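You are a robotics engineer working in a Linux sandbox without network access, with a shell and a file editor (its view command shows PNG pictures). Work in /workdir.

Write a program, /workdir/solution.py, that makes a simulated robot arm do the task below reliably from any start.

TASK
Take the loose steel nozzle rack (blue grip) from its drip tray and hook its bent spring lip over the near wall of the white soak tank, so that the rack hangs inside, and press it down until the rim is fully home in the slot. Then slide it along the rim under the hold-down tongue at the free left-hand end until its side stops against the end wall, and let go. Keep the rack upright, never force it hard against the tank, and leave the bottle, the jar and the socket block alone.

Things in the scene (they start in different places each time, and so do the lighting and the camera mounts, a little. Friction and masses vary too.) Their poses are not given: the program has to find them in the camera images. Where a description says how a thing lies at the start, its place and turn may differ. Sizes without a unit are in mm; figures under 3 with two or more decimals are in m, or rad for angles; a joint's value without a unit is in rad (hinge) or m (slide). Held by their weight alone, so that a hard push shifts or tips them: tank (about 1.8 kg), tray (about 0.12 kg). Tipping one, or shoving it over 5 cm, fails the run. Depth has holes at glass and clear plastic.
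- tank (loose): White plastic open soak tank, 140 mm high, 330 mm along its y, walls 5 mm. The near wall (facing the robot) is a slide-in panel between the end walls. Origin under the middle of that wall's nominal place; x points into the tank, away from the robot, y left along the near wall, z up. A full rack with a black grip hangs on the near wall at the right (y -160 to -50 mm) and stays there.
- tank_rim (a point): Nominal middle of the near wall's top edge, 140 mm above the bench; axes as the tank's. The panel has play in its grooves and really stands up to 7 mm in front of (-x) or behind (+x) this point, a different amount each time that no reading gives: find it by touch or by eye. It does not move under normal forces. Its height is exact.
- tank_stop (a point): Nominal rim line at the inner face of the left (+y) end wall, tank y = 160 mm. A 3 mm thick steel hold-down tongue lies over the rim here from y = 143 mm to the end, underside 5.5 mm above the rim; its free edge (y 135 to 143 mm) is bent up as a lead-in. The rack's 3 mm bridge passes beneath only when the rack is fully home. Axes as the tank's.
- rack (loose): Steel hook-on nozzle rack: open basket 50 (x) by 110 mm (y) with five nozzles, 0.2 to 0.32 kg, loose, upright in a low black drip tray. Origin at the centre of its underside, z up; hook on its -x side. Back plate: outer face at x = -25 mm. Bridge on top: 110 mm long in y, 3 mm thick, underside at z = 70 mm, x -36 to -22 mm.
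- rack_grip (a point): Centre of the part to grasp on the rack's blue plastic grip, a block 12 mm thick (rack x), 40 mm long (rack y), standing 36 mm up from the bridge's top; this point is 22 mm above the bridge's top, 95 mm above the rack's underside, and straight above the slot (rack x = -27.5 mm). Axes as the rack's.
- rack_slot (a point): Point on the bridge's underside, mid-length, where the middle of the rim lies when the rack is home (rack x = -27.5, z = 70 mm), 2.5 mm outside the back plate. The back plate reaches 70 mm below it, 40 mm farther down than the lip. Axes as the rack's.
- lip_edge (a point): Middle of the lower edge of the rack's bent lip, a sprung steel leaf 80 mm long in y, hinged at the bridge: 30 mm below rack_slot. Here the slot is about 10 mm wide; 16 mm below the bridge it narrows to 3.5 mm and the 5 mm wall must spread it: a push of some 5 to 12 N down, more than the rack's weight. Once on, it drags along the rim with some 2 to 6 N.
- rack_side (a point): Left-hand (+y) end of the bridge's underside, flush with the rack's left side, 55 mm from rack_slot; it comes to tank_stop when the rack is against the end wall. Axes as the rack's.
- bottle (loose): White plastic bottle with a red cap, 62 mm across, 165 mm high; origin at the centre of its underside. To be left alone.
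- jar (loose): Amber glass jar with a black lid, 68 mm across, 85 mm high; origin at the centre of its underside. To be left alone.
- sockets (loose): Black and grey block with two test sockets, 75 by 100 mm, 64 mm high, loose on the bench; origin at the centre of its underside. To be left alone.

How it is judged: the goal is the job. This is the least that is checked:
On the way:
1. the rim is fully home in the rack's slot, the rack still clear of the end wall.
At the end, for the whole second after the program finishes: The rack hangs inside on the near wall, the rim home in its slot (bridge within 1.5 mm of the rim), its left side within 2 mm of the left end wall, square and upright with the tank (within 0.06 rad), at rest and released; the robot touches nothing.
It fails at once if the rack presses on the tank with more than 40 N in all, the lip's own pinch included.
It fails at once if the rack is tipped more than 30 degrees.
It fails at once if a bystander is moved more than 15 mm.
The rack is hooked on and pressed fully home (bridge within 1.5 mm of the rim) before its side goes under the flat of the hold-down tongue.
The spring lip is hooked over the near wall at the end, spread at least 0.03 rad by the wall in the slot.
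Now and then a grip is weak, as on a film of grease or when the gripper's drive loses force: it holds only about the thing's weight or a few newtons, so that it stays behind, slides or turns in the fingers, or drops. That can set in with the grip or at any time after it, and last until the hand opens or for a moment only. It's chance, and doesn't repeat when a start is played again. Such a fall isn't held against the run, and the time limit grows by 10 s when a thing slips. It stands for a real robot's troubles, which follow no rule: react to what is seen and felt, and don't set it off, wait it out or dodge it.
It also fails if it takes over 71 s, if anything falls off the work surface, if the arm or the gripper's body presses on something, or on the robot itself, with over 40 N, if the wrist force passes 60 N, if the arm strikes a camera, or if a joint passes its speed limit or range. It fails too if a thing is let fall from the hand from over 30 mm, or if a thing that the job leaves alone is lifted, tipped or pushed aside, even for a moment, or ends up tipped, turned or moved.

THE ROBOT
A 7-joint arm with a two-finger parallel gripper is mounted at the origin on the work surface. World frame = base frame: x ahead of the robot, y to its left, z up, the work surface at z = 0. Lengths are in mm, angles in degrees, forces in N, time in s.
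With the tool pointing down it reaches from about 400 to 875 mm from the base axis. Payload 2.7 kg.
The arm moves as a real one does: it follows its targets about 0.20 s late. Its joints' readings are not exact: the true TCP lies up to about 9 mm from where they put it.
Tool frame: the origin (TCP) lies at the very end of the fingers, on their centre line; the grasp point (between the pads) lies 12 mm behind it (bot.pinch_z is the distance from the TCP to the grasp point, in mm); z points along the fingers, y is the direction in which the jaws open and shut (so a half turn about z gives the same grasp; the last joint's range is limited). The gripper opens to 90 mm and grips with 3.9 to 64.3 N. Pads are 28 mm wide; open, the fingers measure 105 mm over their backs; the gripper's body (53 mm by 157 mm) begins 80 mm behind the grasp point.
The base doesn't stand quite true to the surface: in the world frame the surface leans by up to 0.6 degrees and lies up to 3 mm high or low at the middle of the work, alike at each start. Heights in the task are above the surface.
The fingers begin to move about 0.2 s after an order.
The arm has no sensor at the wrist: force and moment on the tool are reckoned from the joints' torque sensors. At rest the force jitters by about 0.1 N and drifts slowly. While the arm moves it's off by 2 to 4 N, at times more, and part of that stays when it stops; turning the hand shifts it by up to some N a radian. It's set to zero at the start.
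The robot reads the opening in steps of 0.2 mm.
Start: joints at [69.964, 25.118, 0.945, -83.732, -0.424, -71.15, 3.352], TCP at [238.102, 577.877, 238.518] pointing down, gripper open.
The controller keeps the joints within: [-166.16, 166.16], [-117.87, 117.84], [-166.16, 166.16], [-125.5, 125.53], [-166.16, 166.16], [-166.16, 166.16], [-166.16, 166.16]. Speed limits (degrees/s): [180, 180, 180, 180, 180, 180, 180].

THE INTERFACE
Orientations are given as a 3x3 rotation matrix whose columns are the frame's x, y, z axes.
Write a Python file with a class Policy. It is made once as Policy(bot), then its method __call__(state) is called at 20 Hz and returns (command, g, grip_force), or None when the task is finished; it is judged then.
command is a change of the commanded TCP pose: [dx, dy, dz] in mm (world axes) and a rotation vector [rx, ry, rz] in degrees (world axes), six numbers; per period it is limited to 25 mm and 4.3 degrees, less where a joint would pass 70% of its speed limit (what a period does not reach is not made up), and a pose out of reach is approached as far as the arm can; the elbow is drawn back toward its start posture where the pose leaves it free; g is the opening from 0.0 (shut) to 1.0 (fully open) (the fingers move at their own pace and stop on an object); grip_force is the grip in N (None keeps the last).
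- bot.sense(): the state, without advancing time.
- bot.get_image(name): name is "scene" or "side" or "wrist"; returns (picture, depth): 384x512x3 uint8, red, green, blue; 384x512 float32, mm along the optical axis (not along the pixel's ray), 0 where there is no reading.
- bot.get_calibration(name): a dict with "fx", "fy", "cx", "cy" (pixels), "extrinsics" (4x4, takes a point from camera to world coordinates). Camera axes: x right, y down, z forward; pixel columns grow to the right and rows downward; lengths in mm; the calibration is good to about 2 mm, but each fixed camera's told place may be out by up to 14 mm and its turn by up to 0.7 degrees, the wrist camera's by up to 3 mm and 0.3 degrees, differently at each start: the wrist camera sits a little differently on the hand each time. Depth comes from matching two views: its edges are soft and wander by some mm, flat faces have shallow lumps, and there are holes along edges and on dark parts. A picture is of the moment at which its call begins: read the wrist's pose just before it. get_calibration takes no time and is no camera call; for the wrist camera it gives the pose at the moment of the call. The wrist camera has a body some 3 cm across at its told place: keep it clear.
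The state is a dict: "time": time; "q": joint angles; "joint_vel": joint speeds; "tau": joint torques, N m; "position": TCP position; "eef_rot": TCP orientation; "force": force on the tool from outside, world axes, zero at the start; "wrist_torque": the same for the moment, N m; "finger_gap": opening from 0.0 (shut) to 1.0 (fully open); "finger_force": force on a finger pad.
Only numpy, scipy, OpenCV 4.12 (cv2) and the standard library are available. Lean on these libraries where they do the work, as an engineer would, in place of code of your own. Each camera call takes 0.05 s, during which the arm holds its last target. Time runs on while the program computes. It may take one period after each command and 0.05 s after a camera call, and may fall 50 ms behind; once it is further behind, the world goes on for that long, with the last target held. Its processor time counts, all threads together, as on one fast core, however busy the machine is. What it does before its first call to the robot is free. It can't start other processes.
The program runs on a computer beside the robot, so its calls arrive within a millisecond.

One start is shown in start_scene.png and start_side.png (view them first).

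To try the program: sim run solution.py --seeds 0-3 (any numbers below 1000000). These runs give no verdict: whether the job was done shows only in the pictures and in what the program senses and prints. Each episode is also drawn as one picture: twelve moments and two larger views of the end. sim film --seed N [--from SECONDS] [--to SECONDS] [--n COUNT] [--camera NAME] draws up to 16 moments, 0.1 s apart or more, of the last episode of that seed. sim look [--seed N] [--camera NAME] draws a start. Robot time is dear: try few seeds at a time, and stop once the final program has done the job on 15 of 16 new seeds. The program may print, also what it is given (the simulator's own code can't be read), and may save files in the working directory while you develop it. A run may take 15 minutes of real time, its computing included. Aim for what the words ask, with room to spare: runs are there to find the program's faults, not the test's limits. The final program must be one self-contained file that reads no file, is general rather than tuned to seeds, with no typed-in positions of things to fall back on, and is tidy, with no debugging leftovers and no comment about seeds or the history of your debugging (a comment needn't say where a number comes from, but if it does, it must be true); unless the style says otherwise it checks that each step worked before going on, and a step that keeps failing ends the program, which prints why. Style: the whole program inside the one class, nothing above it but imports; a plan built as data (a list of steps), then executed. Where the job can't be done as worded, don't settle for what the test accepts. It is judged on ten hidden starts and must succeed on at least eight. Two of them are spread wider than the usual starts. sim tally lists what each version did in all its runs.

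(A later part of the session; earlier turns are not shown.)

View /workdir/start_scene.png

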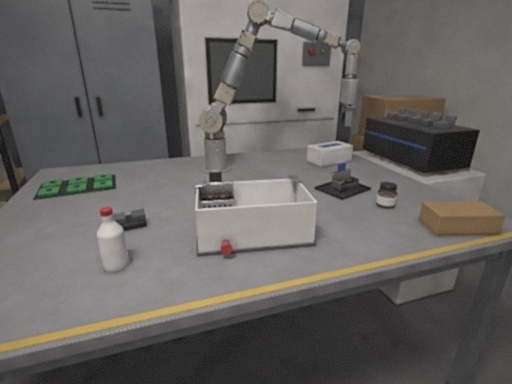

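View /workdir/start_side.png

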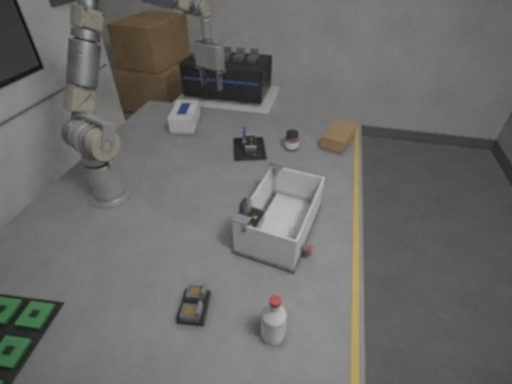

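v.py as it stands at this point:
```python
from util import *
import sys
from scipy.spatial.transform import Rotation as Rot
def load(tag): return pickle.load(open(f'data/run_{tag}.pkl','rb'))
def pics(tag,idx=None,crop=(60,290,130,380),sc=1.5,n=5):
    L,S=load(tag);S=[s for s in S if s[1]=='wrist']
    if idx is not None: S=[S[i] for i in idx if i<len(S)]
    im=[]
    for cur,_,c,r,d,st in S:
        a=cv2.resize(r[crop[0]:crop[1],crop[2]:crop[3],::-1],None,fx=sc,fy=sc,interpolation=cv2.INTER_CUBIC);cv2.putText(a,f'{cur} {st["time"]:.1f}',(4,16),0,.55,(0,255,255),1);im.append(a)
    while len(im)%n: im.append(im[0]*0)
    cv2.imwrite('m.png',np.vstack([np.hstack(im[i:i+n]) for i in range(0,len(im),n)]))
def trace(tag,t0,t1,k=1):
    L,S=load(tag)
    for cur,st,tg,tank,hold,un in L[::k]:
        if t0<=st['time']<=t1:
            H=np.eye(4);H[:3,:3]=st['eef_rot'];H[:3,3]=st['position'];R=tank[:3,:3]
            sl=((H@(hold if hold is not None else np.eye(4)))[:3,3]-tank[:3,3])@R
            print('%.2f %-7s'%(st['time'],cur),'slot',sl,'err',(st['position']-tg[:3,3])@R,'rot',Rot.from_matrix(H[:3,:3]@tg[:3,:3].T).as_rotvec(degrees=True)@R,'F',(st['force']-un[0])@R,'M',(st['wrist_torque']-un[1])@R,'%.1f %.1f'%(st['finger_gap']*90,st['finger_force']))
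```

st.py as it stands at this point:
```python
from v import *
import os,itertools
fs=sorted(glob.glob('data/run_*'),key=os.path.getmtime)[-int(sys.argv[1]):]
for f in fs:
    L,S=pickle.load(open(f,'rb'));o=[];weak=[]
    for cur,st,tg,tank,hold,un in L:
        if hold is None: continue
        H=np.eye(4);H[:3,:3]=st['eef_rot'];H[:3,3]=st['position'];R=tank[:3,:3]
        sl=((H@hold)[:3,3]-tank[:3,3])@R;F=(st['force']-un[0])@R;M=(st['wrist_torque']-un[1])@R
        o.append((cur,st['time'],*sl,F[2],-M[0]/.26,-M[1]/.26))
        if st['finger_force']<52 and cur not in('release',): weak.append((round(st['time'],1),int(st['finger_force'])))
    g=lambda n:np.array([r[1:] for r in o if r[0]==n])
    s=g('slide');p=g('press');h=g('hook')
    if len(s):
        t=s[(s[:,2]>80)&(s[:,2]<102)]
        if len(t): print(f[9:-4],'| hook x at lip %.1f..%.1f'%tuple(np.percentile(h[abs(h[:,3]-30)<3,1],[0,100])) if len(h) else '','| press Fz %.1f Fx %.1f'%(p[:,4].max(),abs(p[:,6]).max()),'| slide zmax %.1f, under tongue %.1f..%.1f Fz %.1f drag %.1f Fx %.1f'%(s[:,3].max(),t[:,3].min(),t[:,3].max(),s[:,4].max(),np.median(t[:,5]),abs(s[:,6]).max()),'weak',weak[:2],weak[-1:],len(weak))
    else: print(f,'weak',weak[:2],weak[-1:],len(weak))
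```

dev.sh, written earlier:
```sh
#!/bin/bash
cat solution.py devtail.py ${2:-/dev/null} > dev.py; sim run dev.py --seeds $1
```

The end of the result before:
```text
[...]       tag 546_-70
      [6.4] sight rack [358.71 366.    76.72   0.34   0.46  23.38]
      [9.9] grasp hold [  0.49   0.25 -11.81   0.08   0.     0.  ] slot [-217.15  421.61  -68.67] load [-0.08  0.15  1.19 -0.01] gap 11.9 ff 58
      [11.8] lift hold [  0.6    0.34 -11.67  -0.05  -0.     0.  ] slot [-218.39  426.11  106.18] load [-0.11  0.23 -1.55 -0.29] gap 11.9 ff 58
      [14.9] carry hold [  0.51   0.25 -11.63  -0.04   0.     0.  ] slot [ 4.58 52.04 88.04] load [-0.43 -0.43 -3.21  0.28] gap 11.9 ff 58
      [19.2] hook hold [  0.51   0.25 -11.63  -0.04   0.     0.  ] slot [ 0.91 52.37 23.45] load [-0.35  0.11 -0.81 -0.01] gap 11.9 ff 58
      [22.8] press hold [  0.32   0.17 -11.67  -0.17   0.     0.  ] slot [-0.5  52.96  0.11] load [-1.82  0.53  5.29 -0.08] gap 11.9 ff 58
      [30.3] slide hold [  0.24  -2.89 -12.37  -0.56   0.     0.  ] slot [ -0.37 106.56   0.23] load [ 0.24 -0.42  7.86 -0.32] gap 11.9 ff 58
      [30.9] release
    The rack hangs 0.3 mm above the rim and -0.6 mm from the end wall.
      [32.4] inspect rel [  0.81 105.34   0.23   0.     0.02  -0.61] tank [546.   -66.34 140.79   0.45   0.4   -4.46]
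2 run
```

```bash
cd /workdir; python3 -c "
from v import *
pics('597_-34',range(4,9),crop=(0,300,60,450),sc=1.2,n=3)"
```

View /workdir/m.png

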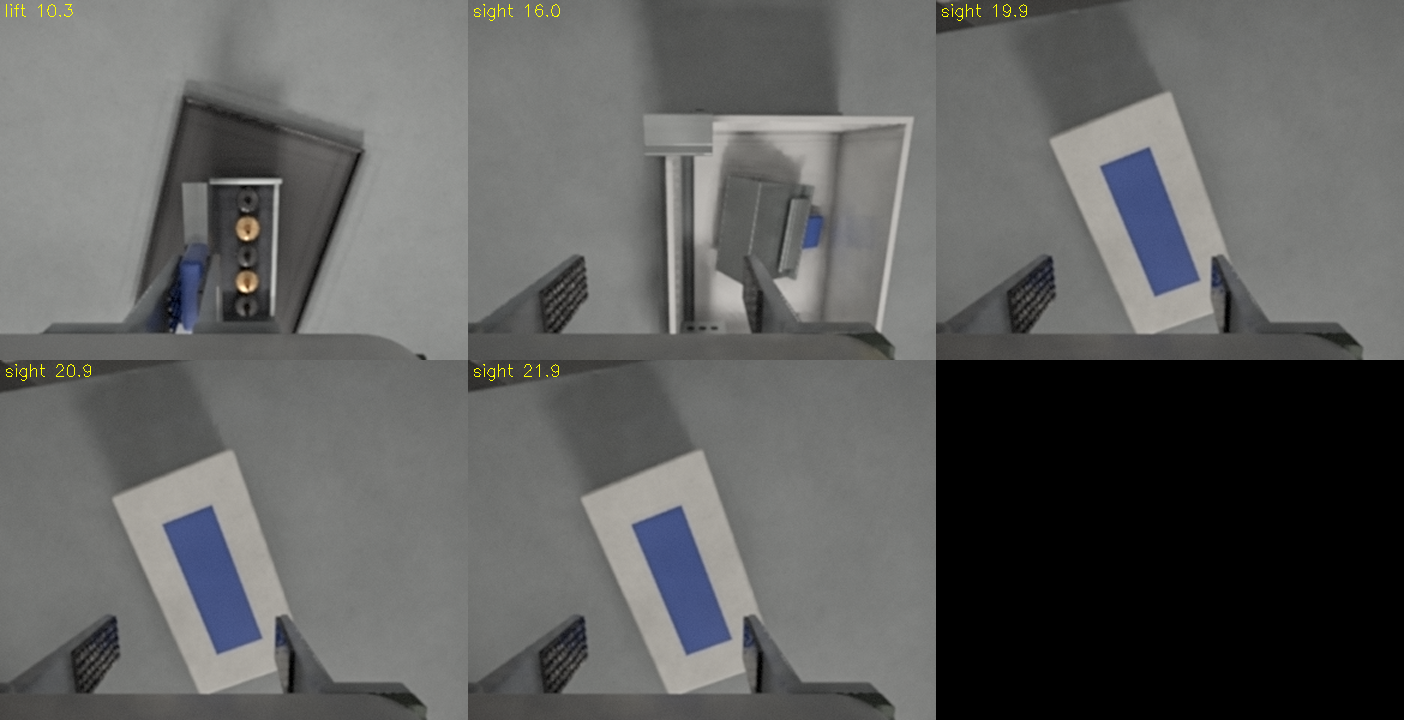

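```bash
cd /workdir; sed -n '412,$p' solution.py; awk 'length>100' solution.py; python3 -m pyflakes solution.py 2>&1 | head
```

```text
        return abs(self.gap() - self.GRIP_THICKNESS) < 5

    def check_jaws(self):
        self.require(self.holding(), f"the jaws are {self.gap():.1f} mm apart, not on the grip")

    def check_grip(self, share=0.85):
        self.check_jaws()
        self.require(max(self.grips) > share * self.GRIP_FORCE, "the grip has gone weak")

    def check_carrying(self):
        """In the air, a grip that keeps the rack square is better used than given up."""
        self.check_grip(share=0.25)

    def gap(self):
        return self.state["finger_gap"] * self.JAW_RANGE

    def wrench(self):
        return np.mean(self.wrenches, axis=0)

    def force(self):
        return self.wrench()[0]

    def load(self):
        """The tank's force on the rack along the tank's x, y and z, and its moment about z.

        The level forces are taken mostly from the moments, which drift less as the arm moves.
        """
        force, moment = (self.wrench() - self.unloaded) @ self.tank[:3, :3]
        level = (force[:2] + 2 * np.array([-moment[1], moment[0]]) / self.WRIST_LEVER) / 3
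        return np.r_[level, force[2], moment[2]]

    # ------------------------------------------------------------------ motion

    def step_to(self, goal, max_shift=24.0, max_turn=4.2):
        """One period's command from the present target toward a pose."""
        shift = goal[:3, 3] - self.target[:3, 3]
        turn = self.turn(self.target, goal)
        shift *= min(1.0, max_shift / (np.linalg.norm(shift) + 1e-9))
        turn *= min(1.0, max_turn / (np.linalg.norm(turn) + 1e-9))
        self.target = self.displaced(self.target, shift, turn)
        return np.r_[shift, turn]

    def move(self, goal, speed, settle, limit=28, check=None):
        """Move smoothly to a pose at a mean speed; fail if the force changes by over limit.

        The path is straight in radius, azimuth and height, so it keeps away from the base.
        """
        start = self.target.copy()
        first, last = (np.array([np.hypot(*end[:2, 3]), self.azimuth(end), end[2, 3]])
                       for end in (start, goal))
        turn = self.turn(start, goal)
        swing = last[1] - first[1] - self.twist(goal) + self.twist(start)
        if abs(turn[2] - swing) > 180:      # the short way round would pass the wrist's limit
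            turn -= 360 * turn / np.linalg.norm(turn)
        length = np.linalg.norm((last - first) * [1, np.radians(max(first[0], last[0])), 1])
        count = int(np.ceil(max(length / speed, np.linalg.norm(turn) / 54, 0.3) / self.DT))
        before = self.force()
        for i in range(1, count + round(settle / self.DT) + 1):
            u = min(i / count, 1.0)
            u = u * u * (3 - 2 * u)
            radius, azimuth, height = first + u * (last - first)
            place = [radius * np.cos(np.radians(azimuth)), radius * np.sin(np.radians(azimuth)),
                     height]
            yield self.step_to(self.displaced(start, place - start[:3, 3], u * turn))
            if check:
                check()
            self.require(np.linalg.norm(self.force() - before) < limit, "met an obstacle")
        if settle > 0.3 and np.linalg.norm((self.hand() - goal)[:3, 3]) > 10:
            yield from self.wait(0.5)
            self.target = self.hand()       # the controller left part of the move out

    def travel(self, goal):
        """Move the empty hand at a safe height."""
        yield from self.rise()
        self.opening = self.JAW_RANGE
        yield from self.move(goal, speed=270, settle=0.5)

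    def go_over_tank(self):
        """Bring the wrist camera over the rim, with the left end wall in view."""
        goal = self.tank @ self.pose([-23 * self.side, 72 - 45 * self.side, 0]) @ self.facing()
        goal[2, 3] = self.TRAVEL_HEIGHT
        yield from self.travel(goal)

    def rise(self, height=TRAVEL_HEIGHT):
        if self.target[2, 3] < height - 5:
            goal = self.target.copy()
            goal[2, 3] = height
            yield from self.move(goal, speed=130, settle=0)

    def halt(self):
        """Take the target back to where the hand is, so that it stops pushing."""
        goal = self.target.copy()
        goal[:3, 3] = self.hand()[:3, 3]
        for _ in range(8):
            yield self.step_to(goal)

    def wait(self, duration):
        for _ in range(round(duration / self.DT)):
            yield np.zeros(6)

    # ------------------------------------------------------------------ vision

    def look(self, camera="wrist"):
        """A picture as world points, with their heights above the bench and their blueness."""
        self.state = self.bot.sense()
        cal = self.bot.get_calibration(camera)
        picture, depth = self.bot.get_image(camera)
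        valid = depth > 0
        rows, columns = np.nonzero(valid)
        z = depth[valid]
        points = np.c_[(columns - cal["cx"]) / cal["fx"] * z, (rows - cal["cy"]) / cal["fy"] * z, z]
        extrinsics = np.asarray(cal["extrinsics"])
        points = points @ extrinsics[:3, :3].T + extrinsics[:3, 3]
        colours = picture[valid].astype(np.float32)

        sample, tints = points[::23], colours[::23]
        bench = (np.linalg.norm(sample[:, :2], axis=1) < 950) & (abs(sample[:, 2]) < 35)
        if self.tank is not None:       # the tank's floor is level too, but higher
            x, y, _ = self.into(self.tank, sample).T
            floor = bench & (abs(x - 90) < 115) & (abs(y) < 185)
            bench = floor if floor.sum() > 0.8 * bench.sum() else bench & ~floor
        self.require(bench.sum() > 100, f"the {camera} camera does not see the bench")
        sample, tints = sample[bench], tints[bench]
        design = np.c_[sample[:, :2], np.ones(len(sample))]
        keep = np.ones(len(sample), bool)
        for gate in (12, 6, 3, 2, 1.5, 1.5):
            plane = np.linalg.lstsq(design[keep], sample[keep, 2], rcond=None)[0]
            keep = abs(design @ plane - sample[:, 2]) < gate
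        grey = np.median(tints[keep], axis=0) + 1
        colours *= grey.mean() / grey
        excess = colours[:, 2] - np.maximum(colours[:, 0], colours[:, 1])
        return SimpleNamespace(
            points=points, valid=valid, hand=self.hand(),
            heights=points[:, 2] - points[:, :2] @ plane[:2] - plane[2],
            blue=excess > np.maximum(8, 0.13 * colours[:, 2]),
            tilt=np.degrees([plane[1], -plane[0], 0]))

    @staticmethod
    def blue_blobs(view, min_size):
        """Yield the indices of the points in each blue patch that stands above the bench."""
        mask = np.zeros(view.valid.shape, bool)
        mask[view.valid] = view.blue & (view.heights > 60) & (view.heights < 220)
        labels = ndimage.label(mask, np.ones((3, 3)))[0][view.valid]
        for label in np.flatnonzero(np.bincount(labels) >= min_size):
            if label:
                yield np.flatnonzero(labels == label)

    def grip_candidates(self, view):
        """Yield (score, place) for blue patches in reach; free-standing ones score highest."""
        for blob in self.blue_blobs(view, min_size=5):
            place = np.median(view.points[blob], axis=0)
            if 330 < np.linalg.norm(place[:2]) < 880 and abs(np.arctan2(place[1], place[0])) < 2:
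                level = view.points[abs(view.heights - np.median(view.heights[blob])) < 10]
                distance = np.linalg.norm(level[:, :2] - place[:2], axis=1)
                yield len(blob) / (5 + np.sum((distance > 32) & (distance < 60))), place

    def rough_tank(self, views):
        """The tank's frame from the outline that its walls' tops make in the fixed views."""
        cell, reach = 5, 1000
        grid = np.zeros((2 * reach // cell,) * 2, np.float32)
        for view in views:
            tops = view.points[abs(view.heights - self.RIM_HEIGHT + 3) < 10, :2]
            tops = tops[abs(np.linalg.norm(tops, axis=1) - 650) < 345]
            columns, rows = ((tops + reach) / cell).astype(int).T
            grid[rows, columns] = 1
        grid = cv2.GaussianBlur(cv2.dilate(grid, None), (0, 0), 1.5)
        matches = []
        for yaw in range(-60, 61, 3):
            outline = np.zeros((81, 81), np.float32)
            corners = cv2.boxPoints(((40, 40), tuple(np.divide(self.TANK_SIZE, cell)), yaw))
            cv2.polylines(outline, [np.round(corners).astype(np.int32)], True, 1)
            _, score, _, at = cv2.minMaxLoc(cv2.filter2D(grid, -1, outline / outline.sum()))
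            matches.append((score, at, yaw))
        score, at, yaw = max(matches)
        self.require(score > 0.5, "no tank in sight")
        centre = (np.array(at) + 0.5) * cell - reach
        return (self.pose([*centre, self.RIM_HEIGHT], [0, 0, yaw])
                @ self.pose([-self.TANK_SIZE[0] / 2, 0, 0]))

    def find_tank(self, view):
        """The tank's frame from a wrist view, starting from an estimate some 3 cm out."""
        tops = view.points[abs(view.heights - self.RIM_HEIGHT) < 2.5]
        local = self.into(self.tank, tops)
        rim = tops[(abs(local[:, 0]) < 55) & (local[:, 1] > -20) & (local[:, 1] < 105)]
        self.require(len(rim) > 60, "the rim is not in sight")
        dx, dy, x, y = cv2.fitLine(rim[:, :2].astype(np.float32), cv2.DIST_HUBER, 0, .01, .01)[:, 0]
        yaw = (np.degrees(np.arctan2(-dx, dy)) + 90) % 180 - 90
        tank = self.standing([x, y, np.median(rim[:, 2])], yaw, view)
        local = self.into(tank, tops)
        end = local[(local[:, 0] > 50) & (local[:, 0] < 140) & (local[:, 1] > 0), 1]
        self.require(len(end) > 40, "the left end wall is not in sight")
        tank = tank @ self.pose([0, np.median(end) - self.END_WALL_Y, 0])
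        return self.refine_tank(view, tank)

    def refine_tank(self, view, tank, rack=None, turn=True):
        """Centre the tank's frame on the bare parts of its walls' tops."""
        local = self.into(tank, view.points)
        local = local[abs(local[:, 2]) < 6]
        x, y, _ = local.T
        bare = (abs(x) < 9) & (y > -43) & (y < 130)
        if rack is not None:
            bare &= abs(y - self.into(tank, rack[:3, 3])[1]) > 59
        rim = self.top_face(local[bare])
        end = self.top_face(local[(x > 50) & (x < 150) & (abs(y - self.END_WALL_Y) < 15)])
        self.require(len(rim) + len(end) > 15, "the tank is not where it was expected")
        # Unknowns: the shifts in x and y and the turn in radians, each held lightly to zero.
        design = np.vstack([np.c_[np.ones(len(rim)), np.zeros(len(rim)), -rim[:, 1]],
                            np.c_[np.zeros(len(end)), np.ones(len(end)), end[:, 0]],
                            np.diag([0.1, 1, 10 if turn else 1e5])])
        offsets = np.r_[rim[:, 0], end[:, 1] - self.END_WALL_Y, 0, 0, 0]
        dx, dy, angle = np.linalg.lstsq(design, offsets, rcond=None)[0]
        dz = (rim if len(rim) else end)[:, 2].mean()
        return tank @ self.pose([dx, dy, dz], [0, 0, np.degrees(angle)])

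    @staticmethod
    def top_face(points):
        """Those of the points that lie on their highest level face."""
        if len(points) < 15:
            return points[:0]
        heights = points[:, 2]
        level = np.median(heights[heights > np.percentile(heights, 90) - 2])
        return points[abs(heights - level) < 1.5]

    def find_rack(self, view, near):
        """The pose of the upright rack near a place, or None if it is not there."""
        best, best_count = None, 600
        for blob in self.blue_blobs(view, min_size=60):
            points = view.points[blob]
            level = np.percentile(points[:, 2], 85)
            centre, short, long, yaw = self.rectangle(points[abs(points[:, 2] - level) < 4, :2])
            if not (6 < short < 20 and 28 < long < 50) or np.linalg.norm(centre - near[:2]) > 150:
                continue
            for heading in (yaw, yaw + 180):
                guess = self.standing([*centre, level - self.GRIP_TOP], heading, view)
                rack, count = self.fit(self.RACK, self.rack_points(view, guess), guess, (0, 1, 2, 5))
                if count > best_count:
                    best, best_count = rack, count
        return best

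    def rack_points(self, view, rack):
        """The points around the rack, less the nozzles, the fingers and the tank."""
        x, y, z = self.into(rack, view.points).T
        near = (x > -16) & (x < 62) & (abs(y) < 66) & (z > -56) & (z < 52)
        near &= ~((x > 12) & (x < 43) & (abs(y) < 50) & (z > -42) & (z < -15))
        points, blue = view.points[near], view.blue[near] & (abs(x[near]) < 6.5)
        x, _, z = self.into(view.hand, points).T
        fingers = (abs(x) < 20) & (z < 4) & ~blue
        x, y, z = self.into(self.tank, points).T
        wall = (abs(x) < 4.5) & (abs(y) < 170) & (z < 1.5)
        corner = (x > -30) & (x < 190) & (z < 16) & (abs(y - 150) < 20) & ((z > 4.5) | (y > 157))
        return points[~(fingers | wall | corner)]

    def update_hold(self, view):
        """Measure the rack's pose in the hand anew; return whether it has slipped."""
        before = view.hand @ self.hold
        guesses = [before]
        grip = self.into(before, view.points[view.blue])
        grip = grip[(abs(grip[:, 0]) < 4) & (abs(grip[:, 1]) < 60) & (abs(grip[:, 2] - 20) < 45)]
        if len(grip) > 60:
            shift = np.array([0, self.side * (np.percentile(self.side * grip[:, 1], 96) - 19.5),
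                              np.percentile(grip[:, 2], 70) - self.GRIP_TOP])
            if np.linalg.norm(shift) > 3:
                guesses.append(before @ self.pose(shift))
        rack, count = max((self.fit(self.RACK, self.rack_points(view, guess), guess, (0, 1, 2, 3))
                           for guess in guesses), key=lambda result: result[1])
        self.require(count > 600, "the rack is not seen in the fingers")
        self.hold = np.linalg.inv(view.hand) @ rack
        return (np.linalg.norm((rack - before)[:3, 3]) > 2
                or np.linalg.norm(self.turn(before, rack)) > 1.5)

    def observe(self):
        """Measure the held rack and the rim in one picture; return whether the rack slipped."""
        view = self.look()
        slipped = self.update_hold(view)
        self.tank = self.refine_tank(view, self.tank, view.hand @ self.hold, turn=False)
        return slipped

    def fit(self, boxes, points, guess, free):
        """Fit a shape to points; return its pose and how many points lie on it.

        free lists what may change: 0 to 2 the shifts along the shape's axes, 3 to 5 the turns.
        """
        def change(values):
            full = np.zeros(6)
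            full[list(free)] = values
            return self.pose(full[:3], full[3:])

        def distances(values, cloud):
            local = self.into(change(values), cloud)[:, None]
            beyond = np.maximum(boxes[:, 0::2] - local, local - boxes[:, 1::2])
            outside = np.linalg.norm(np.maximum(beyond, 0), axis=2)
            return (outside + np.minimum(beyond.max(axis=2), 0)).min(axis=1)

        stride = len(points) // 1200 + 1
        cloud = self.into(guess, points[::stride])
        values = np.zeros(len(free))
        for gate in (8, 3, 1.5):
            close = cloud[abs(distances(values, cloud)) < gate]
            values = least_squares(lambda v: np.r_[distances(v, close), 0.2 * v], values,
                                   loss="soft_l1", f_scale=gate / 3, x_scale=gate / 2,
                                   max_nfev=8, ftol=2e-3).x
        return guess @ change(values), stride * np.sum(abs(distances(values, cloud)) < 1.5)

    # ------------------------------------------------------------------ geometry

    def hand(self):
        hand = self.pose(self.state["position"])
        hand[:3, :3] = self.state["eef_rot"]
        return hand

    def facing(self):
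        """The hand's orientation in the rack's frame: pointing down, jaws across the grip."""
        return self.pose(turn=[0, 0, 90 * self.side]) @ self.pose(turn=[180, 0, 0])

    def placed(self, place):
        """The hand's pose that puts the held rack square at a place in the tank's frame."""
        return self.tank @ self.pose(place) @ np.linalg.inv(self.hold)

    def slot(self, hand=None):
        """Where the held rack is in the tank's frame, or would be with the hand at a pose."""
        hand = self.hand() if hand is None else hand
        return self.into(self.tank, (hand @ self.hold)[:3, 3])

    def hooked(self, rack):
        x, y, z = self.into(self.tank, rack[:3, 3])
        return abs(x) < 6 and abs(y) < 120 and -6 < z < self.LIP_DEPTH - 5

    def inside_tank(self, rack):
        x, y, _ = self.into(self.tank, rack[:3, 3])
        return 0 < x < 190 and abs(y) < 160

    def standing(self, place, yaw, view):
        """A pose that stands square on the bench as the view shows it."""
        return self.pose(place, view.tilt) @ self.pose(turn=[0, 0, yaw])

    def twist(self, hand):
        """About the last joint's angle for a hand that points down."""
        return (self.azimuth(hand) - self.yaw(hand) + 180) % 360 - 180

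    def displaced(self, start, shift, turn):
        result = self.pose(turn=turn) @ start
        result[:3, 3] = start[:3, 3] + shift
        return result

    @staticmethod
    def rectangle(points):
        """Centre, short side, long side and the short side's heading (within 90 degrees)."""
        centre, (a, b), angle = cv2.minAreaRect(points.astype(np.float32))
        heading = angle if a < b else angle + 90
        return np.array(centre), min(a, b), max(a, b), (heading + 90) % 180 - 90

    @staticmethod
    def pose(place=(0, 0, 0), turn=(0, 0, 0)):
        result = np.eye(4)
        result[:3, :3] = Rotation.from_rotvec(turn, degrees=True).as_matrix()
        result[:3, 3] = place
        return result

    @staticmethod
    def into(frame, points):
        return (points - frame[:3, 3]) @ frame[:3, :3]

    @staticmethod
    def turn(start, end):
        return Rotation.from_matrix(end[:3, :3] @ start[:3, :3].T).as_rotvec(degrees=True)

    @staticmethod
    def yaw(frame):
        return np.degrees(np.arctan2(frame[1, 0], frame[0, 0]))

    @staticmethod
    def azimuth(frame):
        return np.degrees(np.arctan2(frame[1, 3], frame[0, 3]))
                rack, count = self.fit(self.RACK, self.rack_points(view, guess), guess, (0, 1, 2, 5))
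```

```bash
cd /workdir; python3 - <<'E'
exec(open('ed.py').read())
cut('    def rise(self','    def halt','''    def rise(self):
        rise = self.TRAVEL_HEIGHT - self.target[2, 3]
        if rise > 5:
            yield from self.move(self.pose([0, 0, rise]) @ self.target, speed=130, settle=0)

''')
rep('self.fit(self.RACK, self.rack_points(view, guess), guess, (0, 1, 2, 5))','self.fit_rack(view, guess, free=(0, 1, 2, 5))')
rep('''max((self.fit(self.RACK, self.rack_points(view, guess), guess, (0, 1, 2, 3))
                           for guess in guesses), key=lambda result: result[1])''','''max((self.fit_rack(view, guess, free=(0, 1, 2, 3)) for guess in guesses),
                          key=lambda result: result[1])''')
rep('''    def fit(self, boxes, points, guess, free):
        """Fit a shape to points; return its pose and how many points lie on it.

        free lists what may change: 0 to 2 the shifts along the shape's axes, 3 to 5 the turns.''','''    def fit_rack(self, view, guess, free):
        """Fit the rack's boxes to a view; return its pose and how many points lie on it.

        free lists what may change: 0 to 2 the shifts along the rack's axes, 3 to 5 the turns.''')
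rep('boxes[:, 0::2] - local, local - boxes[:, 1::2]','self.RACK[:, 0::2] - local, local - self.RACK[:, 1::2]')
rep('''        stride = len(points)''','''        points = self.rack_points(view, guess)
        stride = len(points)''')
save()
E
sim run solution.py --seeds 100-107 | grep -v -E 'drawn|printed' | sed 's/peaks.*limit): //'
```

```text
seed 100: ran (32.6 s, 0.55 s of it while the program computed)
  {'wrist_N': 9.9, 'joint_speed': 0.23}
    The rack hangs 0.3 mm above the rim and -1.1 mm from the end wall.
seed 101: ran (31.76 s, 0.46 s of it while the program computed)
  {'wrist_N': 8.69, 'joint_speed': 0.28}
    The rack hangs 0.3 mm above the rim and -1.1 mm from the end wall.
seed 102: ran (32.23 s, 0.38 s of it while the program computed)
  {'wrist_N': 9.88, 'joint_speed': 0.26}
    The rack hangs 0.1 mm above the rim and -1.2 mm from the end wall.
seed 103: ran (37.82 s, 0.52 s of it while the program computed)
  {'wrist_N': 8.93, 'joint_speed': 0.45}
    9.7 s: lift failed: the grip has gone weak
    The rack hangs 0.2 mm above the rim and -0.1 mm from the end wall.
seed 104: ran (33.05 s, 0.55 s of it while the program computed)
  {'wrist_N': 9.44, 'joint_speed': 0.29}
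    The rack hangs -2.8 mm above the rim and 0.0 mm from the end wall.
seed 105: ran (33.32 s, 0.47 s of it while the program computed)
  {'wrist_N': 20.45, 'joint_speed': 0.27}
    The rack hangs 0.1 mm above the rim and 1.1 mm from the end wall.
seed 106: ran (30.77 s, 0.42 s of it while the program computed)
  {'wrist_N': 8.14, 'joint_speed': 0.32}
    The rack hangs 0.3 mm above the rim and -0.6 mm from the end wall.
seed 107: ran (46.43 s, 0.68 s of it while the program computed)
  {'wrist_N': 17.71, 'joint_speed': 0.41}
    33.8 s: inspect failed: the rack is 0.2 mm above home and 2.5 mm from the stop
    The rack hangs 0.3 mm above the rim and -0.2 mm from the end wall.
8 run
```

```bash
cd /workdir; (./dev.sh 104-105; ./dev.sh 107-107) | grep -v -E 'drawn|scan' | cut -c1-180; python3 st.py 3
```

```bash
cd /workdir; ls -t pics | grep _104 | tail -1
```

```text
seed 104: ran (33.16 s, 0.71 s of it while the program computed)
  peaks (forces smoothed over 0.04 s; joint_speed as a share of its limit): {'wrist_N': 9.52, 'joint_speed': 0.29}
  printed:
      [4.4] survey tank [492.58  75.67 140.54   0.17   0.8  -10.64] side -1 sites [[531.0, -295.0, 101.0], [52.0, 620.0, 104.0]]
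      tag 492_75
      [6.9] sight rack [ 543.28 -289.61   71.44    0.47    0.59   10.01]
      [10.4] grasp hold [  0.14  -0.57 -11.91  -0.07   0.    -0.  ] slot [ 118.64 -350.2   -66.56] load [-0.95  0.65  4.27  0.01] gap 11.9 ff 58
      [12.3] lift hold [  0.17  -0.52 -11.91  -0.12   0.     0.  ] slot [ 116.89 -349.99  115.14] load [ 0.92 -0.07 -3.43 -0.11] gap 11.9 ff 58
      [15.5] carry hold [ -0.07  -0.6  -11.82  -0.1    0.     0.  ] slot [ 4.71 52.31 88.54] load [ 0.33  0.87 -2.25 -0.19] gap 11.9 ff 58
      [19.8] hook hold [ -0.07  -0.6  -11.82  -0.1    0.     0.  ] slot [ 0.96 52.39 23.5 ] load [ 0.45 -0.2  -0.08 -0.05] gap 11.9 ff 58
      [23.3] press hold [  0.06  -0.57 -11.76  -0.04   0.     0.  ] slot [ 0.3  52.4   0.13] load [ 0.16 -0.06  9.37  0.  ] gap 11.9 ff 58
      [29.7] slide hold [  0.47  -0.67 -11.82  -0.11   0.     0.  ] slot [  1.68 116.43   0.06] load [ 1.09 -5.31  8.44 -0.19] gap 11.9 ff 58
      [30.3] release
    The rack hangs -2.4 mm above the rim and -0.7 mm from the end wall.
      [31.7] inspect rel [  2.25 106.21  -2.38   0.02   0.04  -0.62] tank [491.84  77.54 143.06   0.17   0.8  -10.77]
seed 105: ran (46.33 s, 0.82 s of it while the program computed)
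  peaks (forces smoothed over 0.04 s; joint_speed as a share of its limit): {'wrist_N': 21.92, 'joint_speed': 0.27}
  printed:
      [4.3] survey tank [554.99  84.71 140.04   0.26   0.61   0.6 ] side -1 sites [[458.0, -326.0, 111.0], [67.0, 607.0, 96.0]]
      tag 554_84
      [7.0] sight rack [ 458.61 -315.89   72.67    0.45    0.39    7.99]
      [10.6] grasp hold [ -3.09  -0.57 -11.97   0.11   0.     0.  ] slot [-102.86 -401.25  -66.72] load [-2.89  4.13 16.51 -0.04] gap 11.9 ff 58
      [12.5] lift hold [ -2.9   -0.49 -11.9   -0.09   0.     0.  ] slot [-104.29 -400.66  113.97] load [ 0.15  0.76 -3.8   0.1 ] gap 11.9 ff 58
      [15.7] carry hold [ -3.19  -0.57 -11.9    0.09  -0.     0.  ] slot [ 4.9 52.2 88.6] load [-0.17  0.1  -3.21 -0.01] gap 11.9 ff 58
      [20.0] hook hold [ -3.19  -0.57 -11.9    0.09  -0.     0.  ] slot [ 0.85 52.29 23.84] load [-1.2   0.59  2.15 -0.12] gap 11.9 ff 58
      [30.0] press hold [ -3.19  -0.57 -11.9    0.09  -0.     0.  ] slot [ 0.67 52.23  4.24] load [-2.95  1.07 20.59 -0.11] gap 11.9 ff 58
    30.0 s: press failed: the rack does not go home
      [31.1] recover
      [34.2] grasp hold [ -3.57  -0.57 -12.39   0.01  -0.    -0.  ] slot [ 0.37 52.07  0.41] load [ 0.84 -3.38 -0.01 -0.47] gap 11.9 ff 58
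      [34.9] press hold [ -3.12  -0.41 -12.45  -0.04  -0.    -0.  ] slot [ 0.78 52.22 -0.02] load [-1.02 -2.02  7.21 -0.25] gap 11.9 ff 58
      [42.9] slide hold [ -3.34  -0.54 -12.42   0.03  -0.     0.  ] slot [  1.23 117.08   0.14] load [-2.94 -4.32  7.12 -0.04] gap 11.9 ff 58
      [43.5] release
    The rack hangs -2.6 mm above the rim and 0.0 mm from the end wall.
      [44.9] inspect rel [  0.4  105.2   -2.54   0.03   0.04   1.16] tank [553.82  87.78 142.8    0.26   0.61   0.16]
2 run
seed 107: ran (47.83 s, 0.48 s of it while the program computed)
  peaks (forces smoothed over 0.04 s; joint_speed as a share of its limit): {'wrist_N': 17.89, 'joint_speed': 0.41}
  printed:
      [3.8] survey tank [645.93  -8.41 137.64   0.23   0.42   7.04] side -1 sites [[319.0, -358.0, 88.0], [51.0, 609.0, 83.0]]
      tag 645_-8
      [7.0] sight rack [ 324.29 -351.4    72.2     0.17    0.36  -54.5 ]
      [11.0] grasp hold [ -1.14  -0.47 -11.49   0.03  -0.    -0.  ] slot [-362.8  -299.1   -66.69] load [-0.84  3.93 16.84  0.04] gap 11.9 ff 58
      [12.9] lift hold [ -1.48  -0.47 -11.45  -0.01   0.    -0.  ] slot [-363.86 -298.38  114.07] load [-0.28 -0.87 -3.52 -0.35] gap 11.9 ff 58
      [16.6] carry hold [ -1.15  -0.4  -11.45  -0.03   0.    -0.  ] slot [ 5.36 52.36 88.54] load [-0.88  0.27 -2.32 -0.46] gap 11.9 ff 58
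      [20.9] hook hold [ -1.15  -0.4  -11.45  -0.03   0.    -0.  ] slot [ 0.99 52.33 23.48] load [-0.24  0.17  0.46  0.21] gap 11.9 ff 58
      [24.5] press hold [ -1.28  -0.44 -11.49  -0.     0.    -0.  ] slot [ 0.47 52.25  0.09] load [-1.66  0.21  7.52 -0.17] gap 11.9 ff 58
      [31.5] slide hold [ -1.23  -0.51 -11.42  -0.     0.    -0.  ] slot [  3.83 108.61   0.15] load [-2.38  1.08  8.32 -0.04] gap 11.9 ff 58
      [32.1] release
      [33.5] inspect rel [  0.64 101.12  -0.     0.03   0.03   0.07] tank [644.88  -0.75 137.8    0.23   0.42   6.49]
    33.5 s: inspect failed: the rack is -0.0 mm above home and 4.6 mm from the stop
      [34.3] sight rack [634.28  99.34 138.28   0.28   0.44   6.62]
      [37.4] grasp hold [ -1.41  -0.26 -12.69  -0.04   0.    -0.  ] slot [  0.58 100.81  -0.08] load [-1.32  0.18  2.24 -0.38] gap 11.9 ff 58
      [38.1] press hold [ -1.46  -0.18 -12.65   0.01   0.    -0.  ] slot [  1.22 100.89   0.03] load [-2.47  0.33  8.42 -0.41] gap 11.9 ff 58
      [44.3] slide hold [ -1.3   -0.28 -12.63   0.12   0.     0.  ] slot [  2.82 109.31   0.07] load [-4.19 -4.19  7.65 -0.26] gap 11.9 ff 58
      [44.9] release
    The rack hangs 0.2 mm above the rim and -0.4 mm from the end wall.
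      [46.3] inspect rel [  0.17 105.81   0.17   0.03   0.04   0.  ] tank [644.66   2.91 137.6    0.23   0.42   5.68]
1 run
492_75 | hook x at lip 1.8..2.1 | press Fz 9.5 Fx 1.2 | slide zmax 1.4, under tongue 0.5..0.6 Fz 10.8 drag 3.6 Fx 4.2 weak [] [] 0
554_84 | hook x at lip 1.8..2.1 | press Fz 22.1 Fx 4.4 | slide zmax 0.5, under tongue -0.1..0.0 Fz 9.5 drag 1.7 Fx 3.0 weak [(17.7, 37), (17.8, 25)] [(17.8, 25)] 2
645_-8 | hook x at lip 1.8..2.2 | press Fz 8.9 Fx 2.3 | slide zmax 0.6, under tongue 0.0..0.3 Fz 10.6 drag 1.0 Fx 4.4 weak [] [] 0
```

```text
film_50_104.png
```

```bash
cd /workdir; python3 -c "
from v import *
trace('645_-8',23.6,32.3,3);print();trace('554_84',35,43.6,5)" | cut -c1-150
```

```text
23.68 press   slot [ 0.32 52.31  1.49] err [0.18 0.33 0.54] rot [-0.11  0.02  0.05] F [-0.35  1.76  2.3 ] M [-0.27  0.05 -0.34] 11.9 58.0
23.82 press   slot [ 0.34 52.31  1.15] err [0.22 0.33 0.55] rot [-0.1   0.01 -0.02] F [-0.99  1.64  2.19] M [-0.29  0.   -0.18] 11.9 58.0
23.98 press   slot [ 0.34 52.31  0.78] err [0.22 0.33 0.55] rot [-0.1   0.01 -0.01] F [-0.52  1.57  2.25] M [-0.3   0.04 -0.25] 11.9 58.0
24.12 press   slot [ 0.33 52.32  0.42] err [0.23 0.34 0.54] rot [-0.1   0.01 -0.02] F [-0.53  1.55  2.46] M [-0.24  0.11 -0.24] 11.9 58.0
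24.27 press   slot [ 0.34 52.3   0.25] err [0.25 0.32 0.73] rot [-0.1   0.01 -0.03] F [-0.48  1.69  3.59] M [-0.23  0.08 -0.21] 11.9 58.0
24.43 press   slot [ 0.35 52.33  0.24] err [0.47 0.34 1.09] rot [-0.1  -0.   -0.04] F [-1.85  1.69  5.11] M [-0.19  0.42 -0.19] 11.9 58.0
24.62 slide   slot [ 0.48 52.24  0.09] err [ 0.69  0.3  -0.21] rot [-0.11 -0.03 -0.02] F [-2.92  2.24 10.06] M [-0.14  0.55 -0.21] 11.9 58.0
24.77 slide   slot [ 0.46 52.25  0.08] err [ 0.67  0.31 -2.32] rot [-0.11 -0.03 -0.  ] F [-2.33  2.18  9.59] M [-0.15  0.43 -0.22] 11.9 58.0
24.93 slide   slot [ 0.47 52.25  0.07] err [ 0.6   0.31 -4.43] rot [-0.11 -0.03 -0.01] F [-1.81  2.03  9.1 ] M [-0.17  0.32 -0.2 ] 11.9 58.0
25.07 slide   slot [ 0.45 52.28  0.07] err [ 0.54  0.34 -6.53] rot [-0.1  -0.03 -0.  ] F [-1.55  2.07  8.68] M [-0.22  0.25 -0.2 ] 11.9 58.0
25.23 slide   slot [ 0.4  52.25  0.09] err [-0.37  0.31 -3.5 ] rot [-0.11 -0.01 -0.02] F [3.64 1.38 5.36] M [-0.31 -0.93 -0.17] 11.9 58.0
25.38 slide   slot [-0.84 52.28  0.13] err [-1.8   0.34 -0.41] rot [-0.1   0.21  0.07] F [ 3.5   1.35 -1.11] M [-0.39 -0.74 -0.33] 11.9 58.0
25.52 slide   slot [-0.79 52.3   0.18] err [-1.62  0.35 -0.36] rot [-0.09  0.21  0.12] F [ 2.26 -0.04 -3.52] M [-0.75 -0.45 -0.33] 11.9 58.0
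25.68 slide   slot [-0.79 52.3   0.27] err [-1.29 -0.1  -0.27] rot [-0.07  0.2   0.06] F [ 0.75  0.87 -3.78] M [-0.48 -0.08 -0.27] 11.9 58.0
25.82 slide   slot [-0.79 52.34  0.36] err [-1.07 -1.18 -0.18] rot [-0.1   0.2   0.06] F [-0.24  0.02 -3.6 ] M [-0.64  0.13 -0.25] 11.9 58.0
25.98 slide   slot [-0.63 52.75  0.49] err [-0.97 -2.57 -0.05] rot [-0.11  0.18 -0.04] F [-0.27 -0.7  -3.26] M [-0.91 -0.02 -0.17] 11.9 58.0
26.12 slide   slot [-0.45 53.84  0.61] err [-0.78 -3.83  0.18] rot [-0.12  0.17  0.04] F [-0.04 -1.41 -2.46] M [-1.23  0.05 -0.42] 11.9 58.0
26.27 slide   slot [-0.24 55.99  0.57] err [-0.43 -4.08  0.09] rot [-0.12  0.15 -0.08] F [-1.49 -1.77 -2.24] M [-1.05  0.24 -0.2 ] 11.9 58.0
26.43 slide   slot [ 0.3  58.45  0.57] err [ 0.32 -4.02  0.07] rot [-0.12  0.08 -0.02] F [-2.48 -1.07 -1.96] M [-1.01  0.38 -0.37] 11.9 58.0
26.57 slide   slot [ 0.8  60.87  0.55] err [ 0.85 -4.    0.03] rot [-0.12  0.01  0.03] F [-2.02 -1.69 -1.87] M [-0.96  0.41 -0.42] 11.9 58.0
26.73 slide   slot [ 1.11 63.37  0.54] err [ 1.26 -3.9   0.01] rot [-0.12 -0.02  0.01] F [-2.46 -1.04 -1.48] M [-0.93  0.46 -0.45] 11.9 58.0
26.88 slide   slot [ 1.34 65.76  0.54] err [ 1.58 -3.91  0.01] rot [-0.12 -0.05  0.02] F [-3.09 -0.42 -1.01] M [-0.9   0.47 -0.41] 11.9 58.0
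27.02 slide   slot [ 1.5  68.15  0.51] err [ 1.77 -3.93 -0.03] rot [-0.12 -0.06  0.04] F [-2.5  -0.1  -0.59] M [-0.92  0.4  -0.55] 11.9 58.0
27.18 slide   slot [ 1.45 70.33  0.12] err [ 1.44 -4.15 -0.42] rot [-0.13 -0.08 -0.02] F [-1.9  -2.03  2.2 ] M [-1.05  0.08 -0.3 ] 11.9 58.0
27.32 slide   slot [ 1.41 72.56  0.14] err [ 1.24 -4.31 -0.4 ] rot [-0.13 -0.08 -0.09] F [-0.18 -2.31  0.77] M [-1.16 -0.3  -0.32] 11.9 58.0
27.48 slide   slot [ 1.36 74.99  0.19] err [ 0.69 -4.28 -0.34] rot [-0.13 -0.11 -0.03] F [ 1.1  -2.18 -1.45] M [-1.37 -0.66 -0.42] 11.9 58.0
27.62 slide   slot [ 1.33 77.42  0.18] err [ 0.73 -4.25 -0.35] rot [-0.13 -0.1   0.02] F [ 0.77 -2.   -1.63] M [-1.4  -0.52 -0.44] 11.9 58.0
27.77 slide   slot [ 1.34 79.92  0.2 ] err [ 0.71 -4.16 -0.33] rot [-0.13 -0.1  -0.06] F [-0.07 -1.63 -3.25] M [-1.57 -0.65 -0.29] 11.9 58.0
27.93 slide   slot [ 1.34 82.29  0.24] err [ 0.64 -4.19 -0.29] rot [-0.13 -0.1  -0.05] F [ 0.14 -2.11 -4.06] M [-1.61 -0.65 -0.3 ] 11.9 58.0
28.07 slide   slot [ 1.33 84.52  0.29] err [ 0.34 -4.35 -0.24] rot [-0.14 -0.1  -0.08] F [ 1.13 -2.26 -4.87] M [-1.83 -0.98 -0.29] 11.9 58.0
28.23 slide   slot [ 0.99 86.66  0.33] err [-0.2  -4.61 -0.21] rot [-0.14 -0.04 -0.07] F [ 2.17 -2.55 -3.92] M [-1.72 -0.99 -0.38] 11.9 58.0
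28.38 slide   slot [ 0.44 88.92  0.32] err [-0.63 -4.75 -0.22] rot [-0.15  0.05 -0.1 ] F [ 1.34 -2.93 -3.69] M [-1.56 -0.8  -0.32] 11.9 58.0
28.52 slide   slot [ 0.38 91.34  0.32] err [-0.71 -4.74 -0.22] rot [-0.15  0.06 -0.06] F [ 1.58 -3.5  -3.34] M [-1.58 -0.77 -0.38] 11.9 58.0
28.68 slide   slot [ 0.43 94.96  0.18] err [-0.56 -3.14 -0.36] rot [-0.09  0.07 -0.13] F [-0.19 -3.67 -2.68] M [-1.26 -0.69  0.03] 11.9 58.0
28.82 slide   slot [ 0.46 97.21  0.18] err [-0.54 -2.41 -0.36] rot [-0.08  0.06 -0.11] F [ 0.19 -3.35 -1.58] M [-1.12 -0.63 -0.11] 11.9 58.0
28.98 slide   slot [ 0.29 98.95  0.17] err [-0.66 -1.85 -0.37] rot [-0.08  0.09  0.03] F [ 0.12 -3.19 -1.41] M [-1.13 -0.56 -0.16] 11.9 58.0
29.12 slide   slot [  0.15 100.45   0.15] err [-0.8  -1.27 -0.39] rot [-0.08  0.11  0.1 ] F [ 0.39 -2.97 -1.29] M [-1.17 -0.52 -0.3 ] 11.9 58.0
29.27 slide   slot [  0.19 101.75   0.22] err [-0.63 -0.72 -0.32] rot [-0.08  0.1  -0.  ] F [-1.97 -2.3  -2.29] M [-1.05 -0.17 -0.09] 11.9 58.0
29.43 slide   slot [  0.23 102.77   0.37] err [-0.36 -0.44 -0.17] rot [-0.08  0.11 -0.06] F [-2.45 -2.51 -1.73] M [-0.98 -0.1   0.01] 11.9 58.0
29.57 slide   slot [  0.26 103.49   0.41] err [-0.3  -0.48 -0.14] rot [-0.08  0.1  -0.05] F [-2.66 -2.74 -1.79] M [-0.98 -0.16  0.08] 11.9 58.0
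29.73 slide   slot [  0.27 104.16   0.42] err [-0.29 -0.55 -0.12] rot [-0.08  0.1  -0.01] F [-2.77 -2.55 -1.36] M [-0.92 -0.13  0.06] 11.9 58.0
29.88 slide   slot [  0.3  104.94   0.46] err [-0.24 -0.52 -0.08] rot [-0.08  0.09  0.04] F [-2.68 -2.52 -1.09] M [-0.88 -0.06  0.01] 11.9 58.0
30.02 slide   slot [  0.31 105.76   0.47] err [-0.23 -0.46 -0.07] rot [-0.08  0.09  0.05] F [-2.67 -2.46 -1.4 ] M [-0.95 -0.1  -0.  ] 11.9 58.0
30.23 slide   slot [  2.01 106.77   0.59] err [-0.24  0.38  0.22] rot [-0.08  0.09  0.11] F [-1.99 -2.62 -1.64] M [-0.97 -0.05 -0.13] 11.9 58.0
30.38 slide   slot [  2.   107.25   0.59] err [-0.24  0.87  0.58] rot [-0.08  0.09  0.1 ] F [-2.01 -2.91 -1.74] M [-0.98 -0.04 -0.1 ] 11.9 58.0
30.52 slide   slot [  1.98 107.44   0.58] err [-0.27  1.06  0.93] rot [-0.08  0.09  0.1 ] F [-1.94 -2.83 -1.76] M [-0.98 -0.08 -0.07] 11.9 58.0
30.68 slide   slot [  2.12 107.7    0.56] err [0.28 1.31 1.26] rot [-0.08  0.06  0.09] F [-3.92 -2.32 -1.46] M [-0.86  0.42 -0.05] 11.9 58.0
30.82 slide   slot [  2.76 108.07   0.54] err [1.11 1.68 1.61] rot [-0.06 -0.05  0.05] F [-4.91 -1.77 -0.36] M [-0.57  0.55  0.14] 11.9 58.0
30.98 slide   slot [  3.34 108.42   0.52] err [1.75 2.03 1.95] rot [-0.02 -0.15  0.02] F [-5.01 -1.7  -0.33] M [-0.63  0.5   0.1 ] 11.9 58.0
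31.12 slide   slot [  3.67 108.56   0.5 ] err [2.2  2.16 2.29] rot [ 0.01 -0.2   0.04] F [-5.2  -1.41 -0.31] M [-0.54  0.57  0.11] 11.9 58.0
31.27 slide   slot [  3.86 108.59   0.3 ] err [2.4  2.18 2.46] rot [ 0.03 -0.26  0.12] F [-4.39  0.91  2.3 ] M [-0.06  0.49 -0.05] 11.9 58.0
31.43 slide   slot [  3.84 108.61   0.17] err [2.31 2.21 2.68] rot [ 0.03 -0.3   0.13] F [-3.86  2.38  7.6 ] M [ 0.06  0.4  -0.06] 11.9 58.0
31.57 release slot [  5.01 109.09  11.58] err [2.31 2.19 2.67] rot [ 0.01 -0.31  0.13] F [-4.25  2.64  9.42] M [ 0.15  0.47 -0.06] 11.9 58.0
31.73 release slot [  5.39 108.91  11.25] err [2.69 2.01 2.34] rot [-0.   -0.4   0.16] F [-1.42 -0.41  2.23] M [-0.11 -0.36  0.47] 14.4 0.0
31.88 release slot [  4.8  108.29  10.72] err [2.1  1.4  1.81] rot [-0.03 -0.36  0.12] F [-1.9   0.27  2.24] M [-0.25 -0.37  0.36] 30.7 0.0
32.02 release slot [  4.44 108.08  10.45] err [1.74 1.19 1.54] rot [-0.04 -0.32  0.1 ] F [-1.85  0.42  2.51] M [-0.15 -0.3   0.34] 44.6 0.0
32.17 inspect slot [  4.27 107.97   9.86] err [  1.65   1.02 -11.24] rot [-0.05 -0.27  0.09] F [-2.03  0.18  2.3 ] M [-0.17 -0.34  0.4 ] 46.0 0.0

35.12 slide   slot [ 0.79 52.25 -0.01] err [ 0.46  0.32 -2.03] rot [-0.13 -0.02  0.08] F [-0.42 -2.89  6.79] M [-0.42  0.23 -0.24] 11.9 57.9
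35.38 slide   slot [ 0.79 52.22 -0.  ] err [ 0.44  0.29 -4.23] rot [-0.13 -0.02  0.09] F [-0.26 -2.89  6.68] M [-0.4   0.23 -0.21] 11.9 57.9
35.62 slide   slot [ 0.73 52.21 -0.  ] err [-0.06  0.28 -2.51] rot [-0.14 -0.    0.1 ] F [ 1.74 -2.2   5.28] M [-0.31 -0.25 -0.28] 11.9 57.9
35.88 slide   slot [ 0.73 52.23  0.  ] err [-0.05  0.29 -2.61] rot [-0.14 -0.    0.1 ] F [ 1.52 -2.23  5.32] M [-0.29 -0.22 -0.26] 11.9 57.9
36.12 slide   slot [ 0.71 52.24 -0.  ] err [-0.06  0.31 -2.7 ] rot [-0.14 -0.    0.08] F [ 1.52 -2.28  5.48] M [-0.26 -0.19 -0.21] 11.9 57.9
36.38 slide   slot [ 0.72 52.23  0.01] err [-0.06  0.29 -2.66] rot [-0.14 -0.    0.09] F [ 1.56 -2.34  5.37] M [-0.29 -0.18 -0.2 ] 11.9 57.9
36.62 slide   slot [ 0.72 52.21 -0.  ] err [-0.08  0.28 -2.64] rot [-0.14 -0.    0.11] F [ 1.52 -2.37  5.35] M [-0.26 -0.21 -0.22] 11.9 57.9
36.88 slide   slot [ 0.71 52.24  0.  ] err [-0.06  0.31 -2.95] rot [-0.14 -0.    0.1 ] F [ 1.31 -2.25  5.64] M [-0.27 -0.13 -0.22] 11.9 57.9
37.12 slide   slot [ 0.7  52.23 -0.01] err [-0.04 -0.83 -3.16] rot [-0.14  0.    0.07] F [ 1.   -2.35  5.77] M [-0.25 -0.1  -0.18] 11.9 57.9
37.38 slide   slot [ 0.58 52.53  0.  ] err [-0.17 -3.53 -3.33] rot [-0.15  0.   -0.05] F [ 1.66 -6.73  5.72] M [-0.96 -0.12 -0.08] 11.9 57.9
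37.62 slide   slot [ 0.14 54.52 -0.02] err [-0.89 -5.55 -2.57] rot [-0.16 -0.   -0.13] F [ 2.69 -6.95  5.17] M [-0.89 -0.32 -0.06] 11.9 57.9
37.88 slide   slot [-0.06 57.75 -0.04] err [-0.69 -6.32 -1.87] rot [-0.16 -0.01 -0.25] F [-0.54 -8.61  9.15] M [-0.8   0.19  0.05] 11.9 57.9
38.12 slide   slot [-0.09 61.24  0.04] err [-1.22 -6.83 -0.39] rot [-0.14 -0.06 -0.38] F [ 3.64 -6.88 -0.4 ] M [-0.35 -0.39  0.24] 11.9 57.9
38.38 slide   slot [-0.09 64.28 -0.04] err [-0.72 -7.79 -3.27] rot [-0.16 -0.01 -0.49] F [ 1.52 -8.25  6.2 ] M [-0.52  0.25  0.43] 11.9 57.9
38.62 slide   slot [-0.11 67.69 -0.05] err [-0.9  -8.37 -1.18] rot [-0.17 -0.01 -0.44] F [ 0.96 -8.17  7.88] M [-0.79  0.23  0.27] 11.9 57.9
38.88 slide   slot [-0.11 71.3  -0.  ] err [-0.98 -8.77 -0.43] rot [-0.16 -0.03 -0.55] F [ 2.52 -6.88  1.7 ] M [-0.46  0.01  0.38] 11.9 57.9
39.12 slide   slot [-0.12 74.5  -0.05] err [-0.62 -9.56 -2.58] rot [-0.19  0.02 -0.62] F [-0.3  -8.43  8.97] M [-0.71  0.43  0.33] 11.9 57.9
39.38 slide   slot [-0.14 78.2   0.  ] err [-1.18 -9.87 -0.43] rot [-0.19  0.01 -0.74] F [ 2.8  -8.13  2.49] M [-0.66 -0.11  0.44] 11.9 57.9
39.62 slide   slot [-0.15 82.86 -0.04] err [-0.83 -9.21 -2.31] rot [-0.15  0.04 -0.68] F [ 1.57 -7.58  3.99] M [-0.64  0.16  0.35] 11.9 57.9
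39.88 slide   slot [ 0.05 89.45 -0.02] err [-0.78 -6.61 -0.46] rot [-0.14  0.1  -0.31] F [ 1.68 -7.14  2.35] M [-0.56  0.19  0.27] 11.9 57.9
40.12 slide   slot [ 0.29 96.03 -0.05] err [-0.32 -3.36 -0.48] rot [-0.1   0.08 -0.06] F [ 0.36 -7.88  1.75] M [-0.42  0.32  0.21] 11.9 57.9
40.38 slide   slot [ 0.33 99.76 -0.03] err [-0.27 -1.61 -0.47] rot [-0.09  0.07 -0.02] F [ 0.4  -7.08 -0.58] M [-0.28  0.29  0.16] 11.9 57.9
40.62 slide   slot [  0.37 101.87  -0.02] err [-0.24 -0.79 -0.45] rot [-0.09  0.06 -0.02] F [ 0.44 -7.   -2.29] M [-0.09  0.32  0.24] 11.9 57.9
40.88 slide   slot [  0.41 103.25   0.  ] err [-0.14 -0.66 -0.43] rot [-0.09  0.06  0.03] F [-0.32 -6.84 -3.15] M [-0.08  0.34  0.15] 11.9 57.9
41.12 slide   slot [  0.4  104.6    0.05] err [-0.09 -0.56 -0.38] rot [-0.09  0.05  0.03] F [-0.51 -6.21 -4.01] M [-0.16  0.38  0.11] 11.9 57.9
41.38 slide   slot [  0.39 105.91   0.12] err [-0.06 -0.5  -0.31] rot [-0.09  0.04  0.06] F [-0.83 -5.87 -4.95] M [-0.08  0.36  0.05] 11.9 57.9
41.67 slide   slot [  1.16 116.56   0.5 ] err [0.03 0.58 0.3 ] rot [-0.08  0.03  0.02] F [-1.19 -5.87 -4.95] M [0.01 0.4  0.09] 11.9 57.9
41.92 slide   slot [  1.13 116.81   0.39] err [-0.05  0.83  0.79] rot [-0.08  0.04  0.07] F [-0.61 -5.48 -3.81] M [0.04 0.28 0.05] 11.9 57.9
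42.17 slide   slot [  1.08 116.87   0.21] err [0.01 0.89 1.21] rot [-0.1   0.05  0.09] F [-1.04 -6.11  0.07] M [-0.15  0.43 -0.01] 11.9 57.9
42.42 slide   slot [  1.06 116.88   0.16] err [0.12 0.9  1.76] rot [-0.1   0.06  0.07] F [-1.42 -7.54  3.22] M [-0.39  0.5   0.01] 11.9 57.9
42.67 slide   slot [  1.08 116.88   0.16] err [0.23 0.9  2.36] rot [-0.11  0.06  0.07] F [-1.55 -8.37  4.94] M [-0.51  0.55  0.02] 11.9 57.9
42.92 release slot [  4.59 117.66  12.56] err [0.59 1.1  2.83] rot [-0.09  0.03  0.08] F [-2.68 -8.1   7.07] M [-0.51  0.82 -0.07] 11.9 57.9
43.17 release slot [  5.35 118.76  12.24] err [1.35 2.2  2.5 ] rot [-0.02 -0.12  0.16] F [-0.43 -2.79 -1.9 ] M [0.56 0.26 0.42] 14.6 0.8
43.42 release slot [  5.94 120.05  11.03] err [1.94 3.49 1.29] rot [ 0.01 -0.2   0.26] F [ 1.27 -2.77 -2.75] M [ 0.84 -0.11  0.53] 42.2 0.0
```

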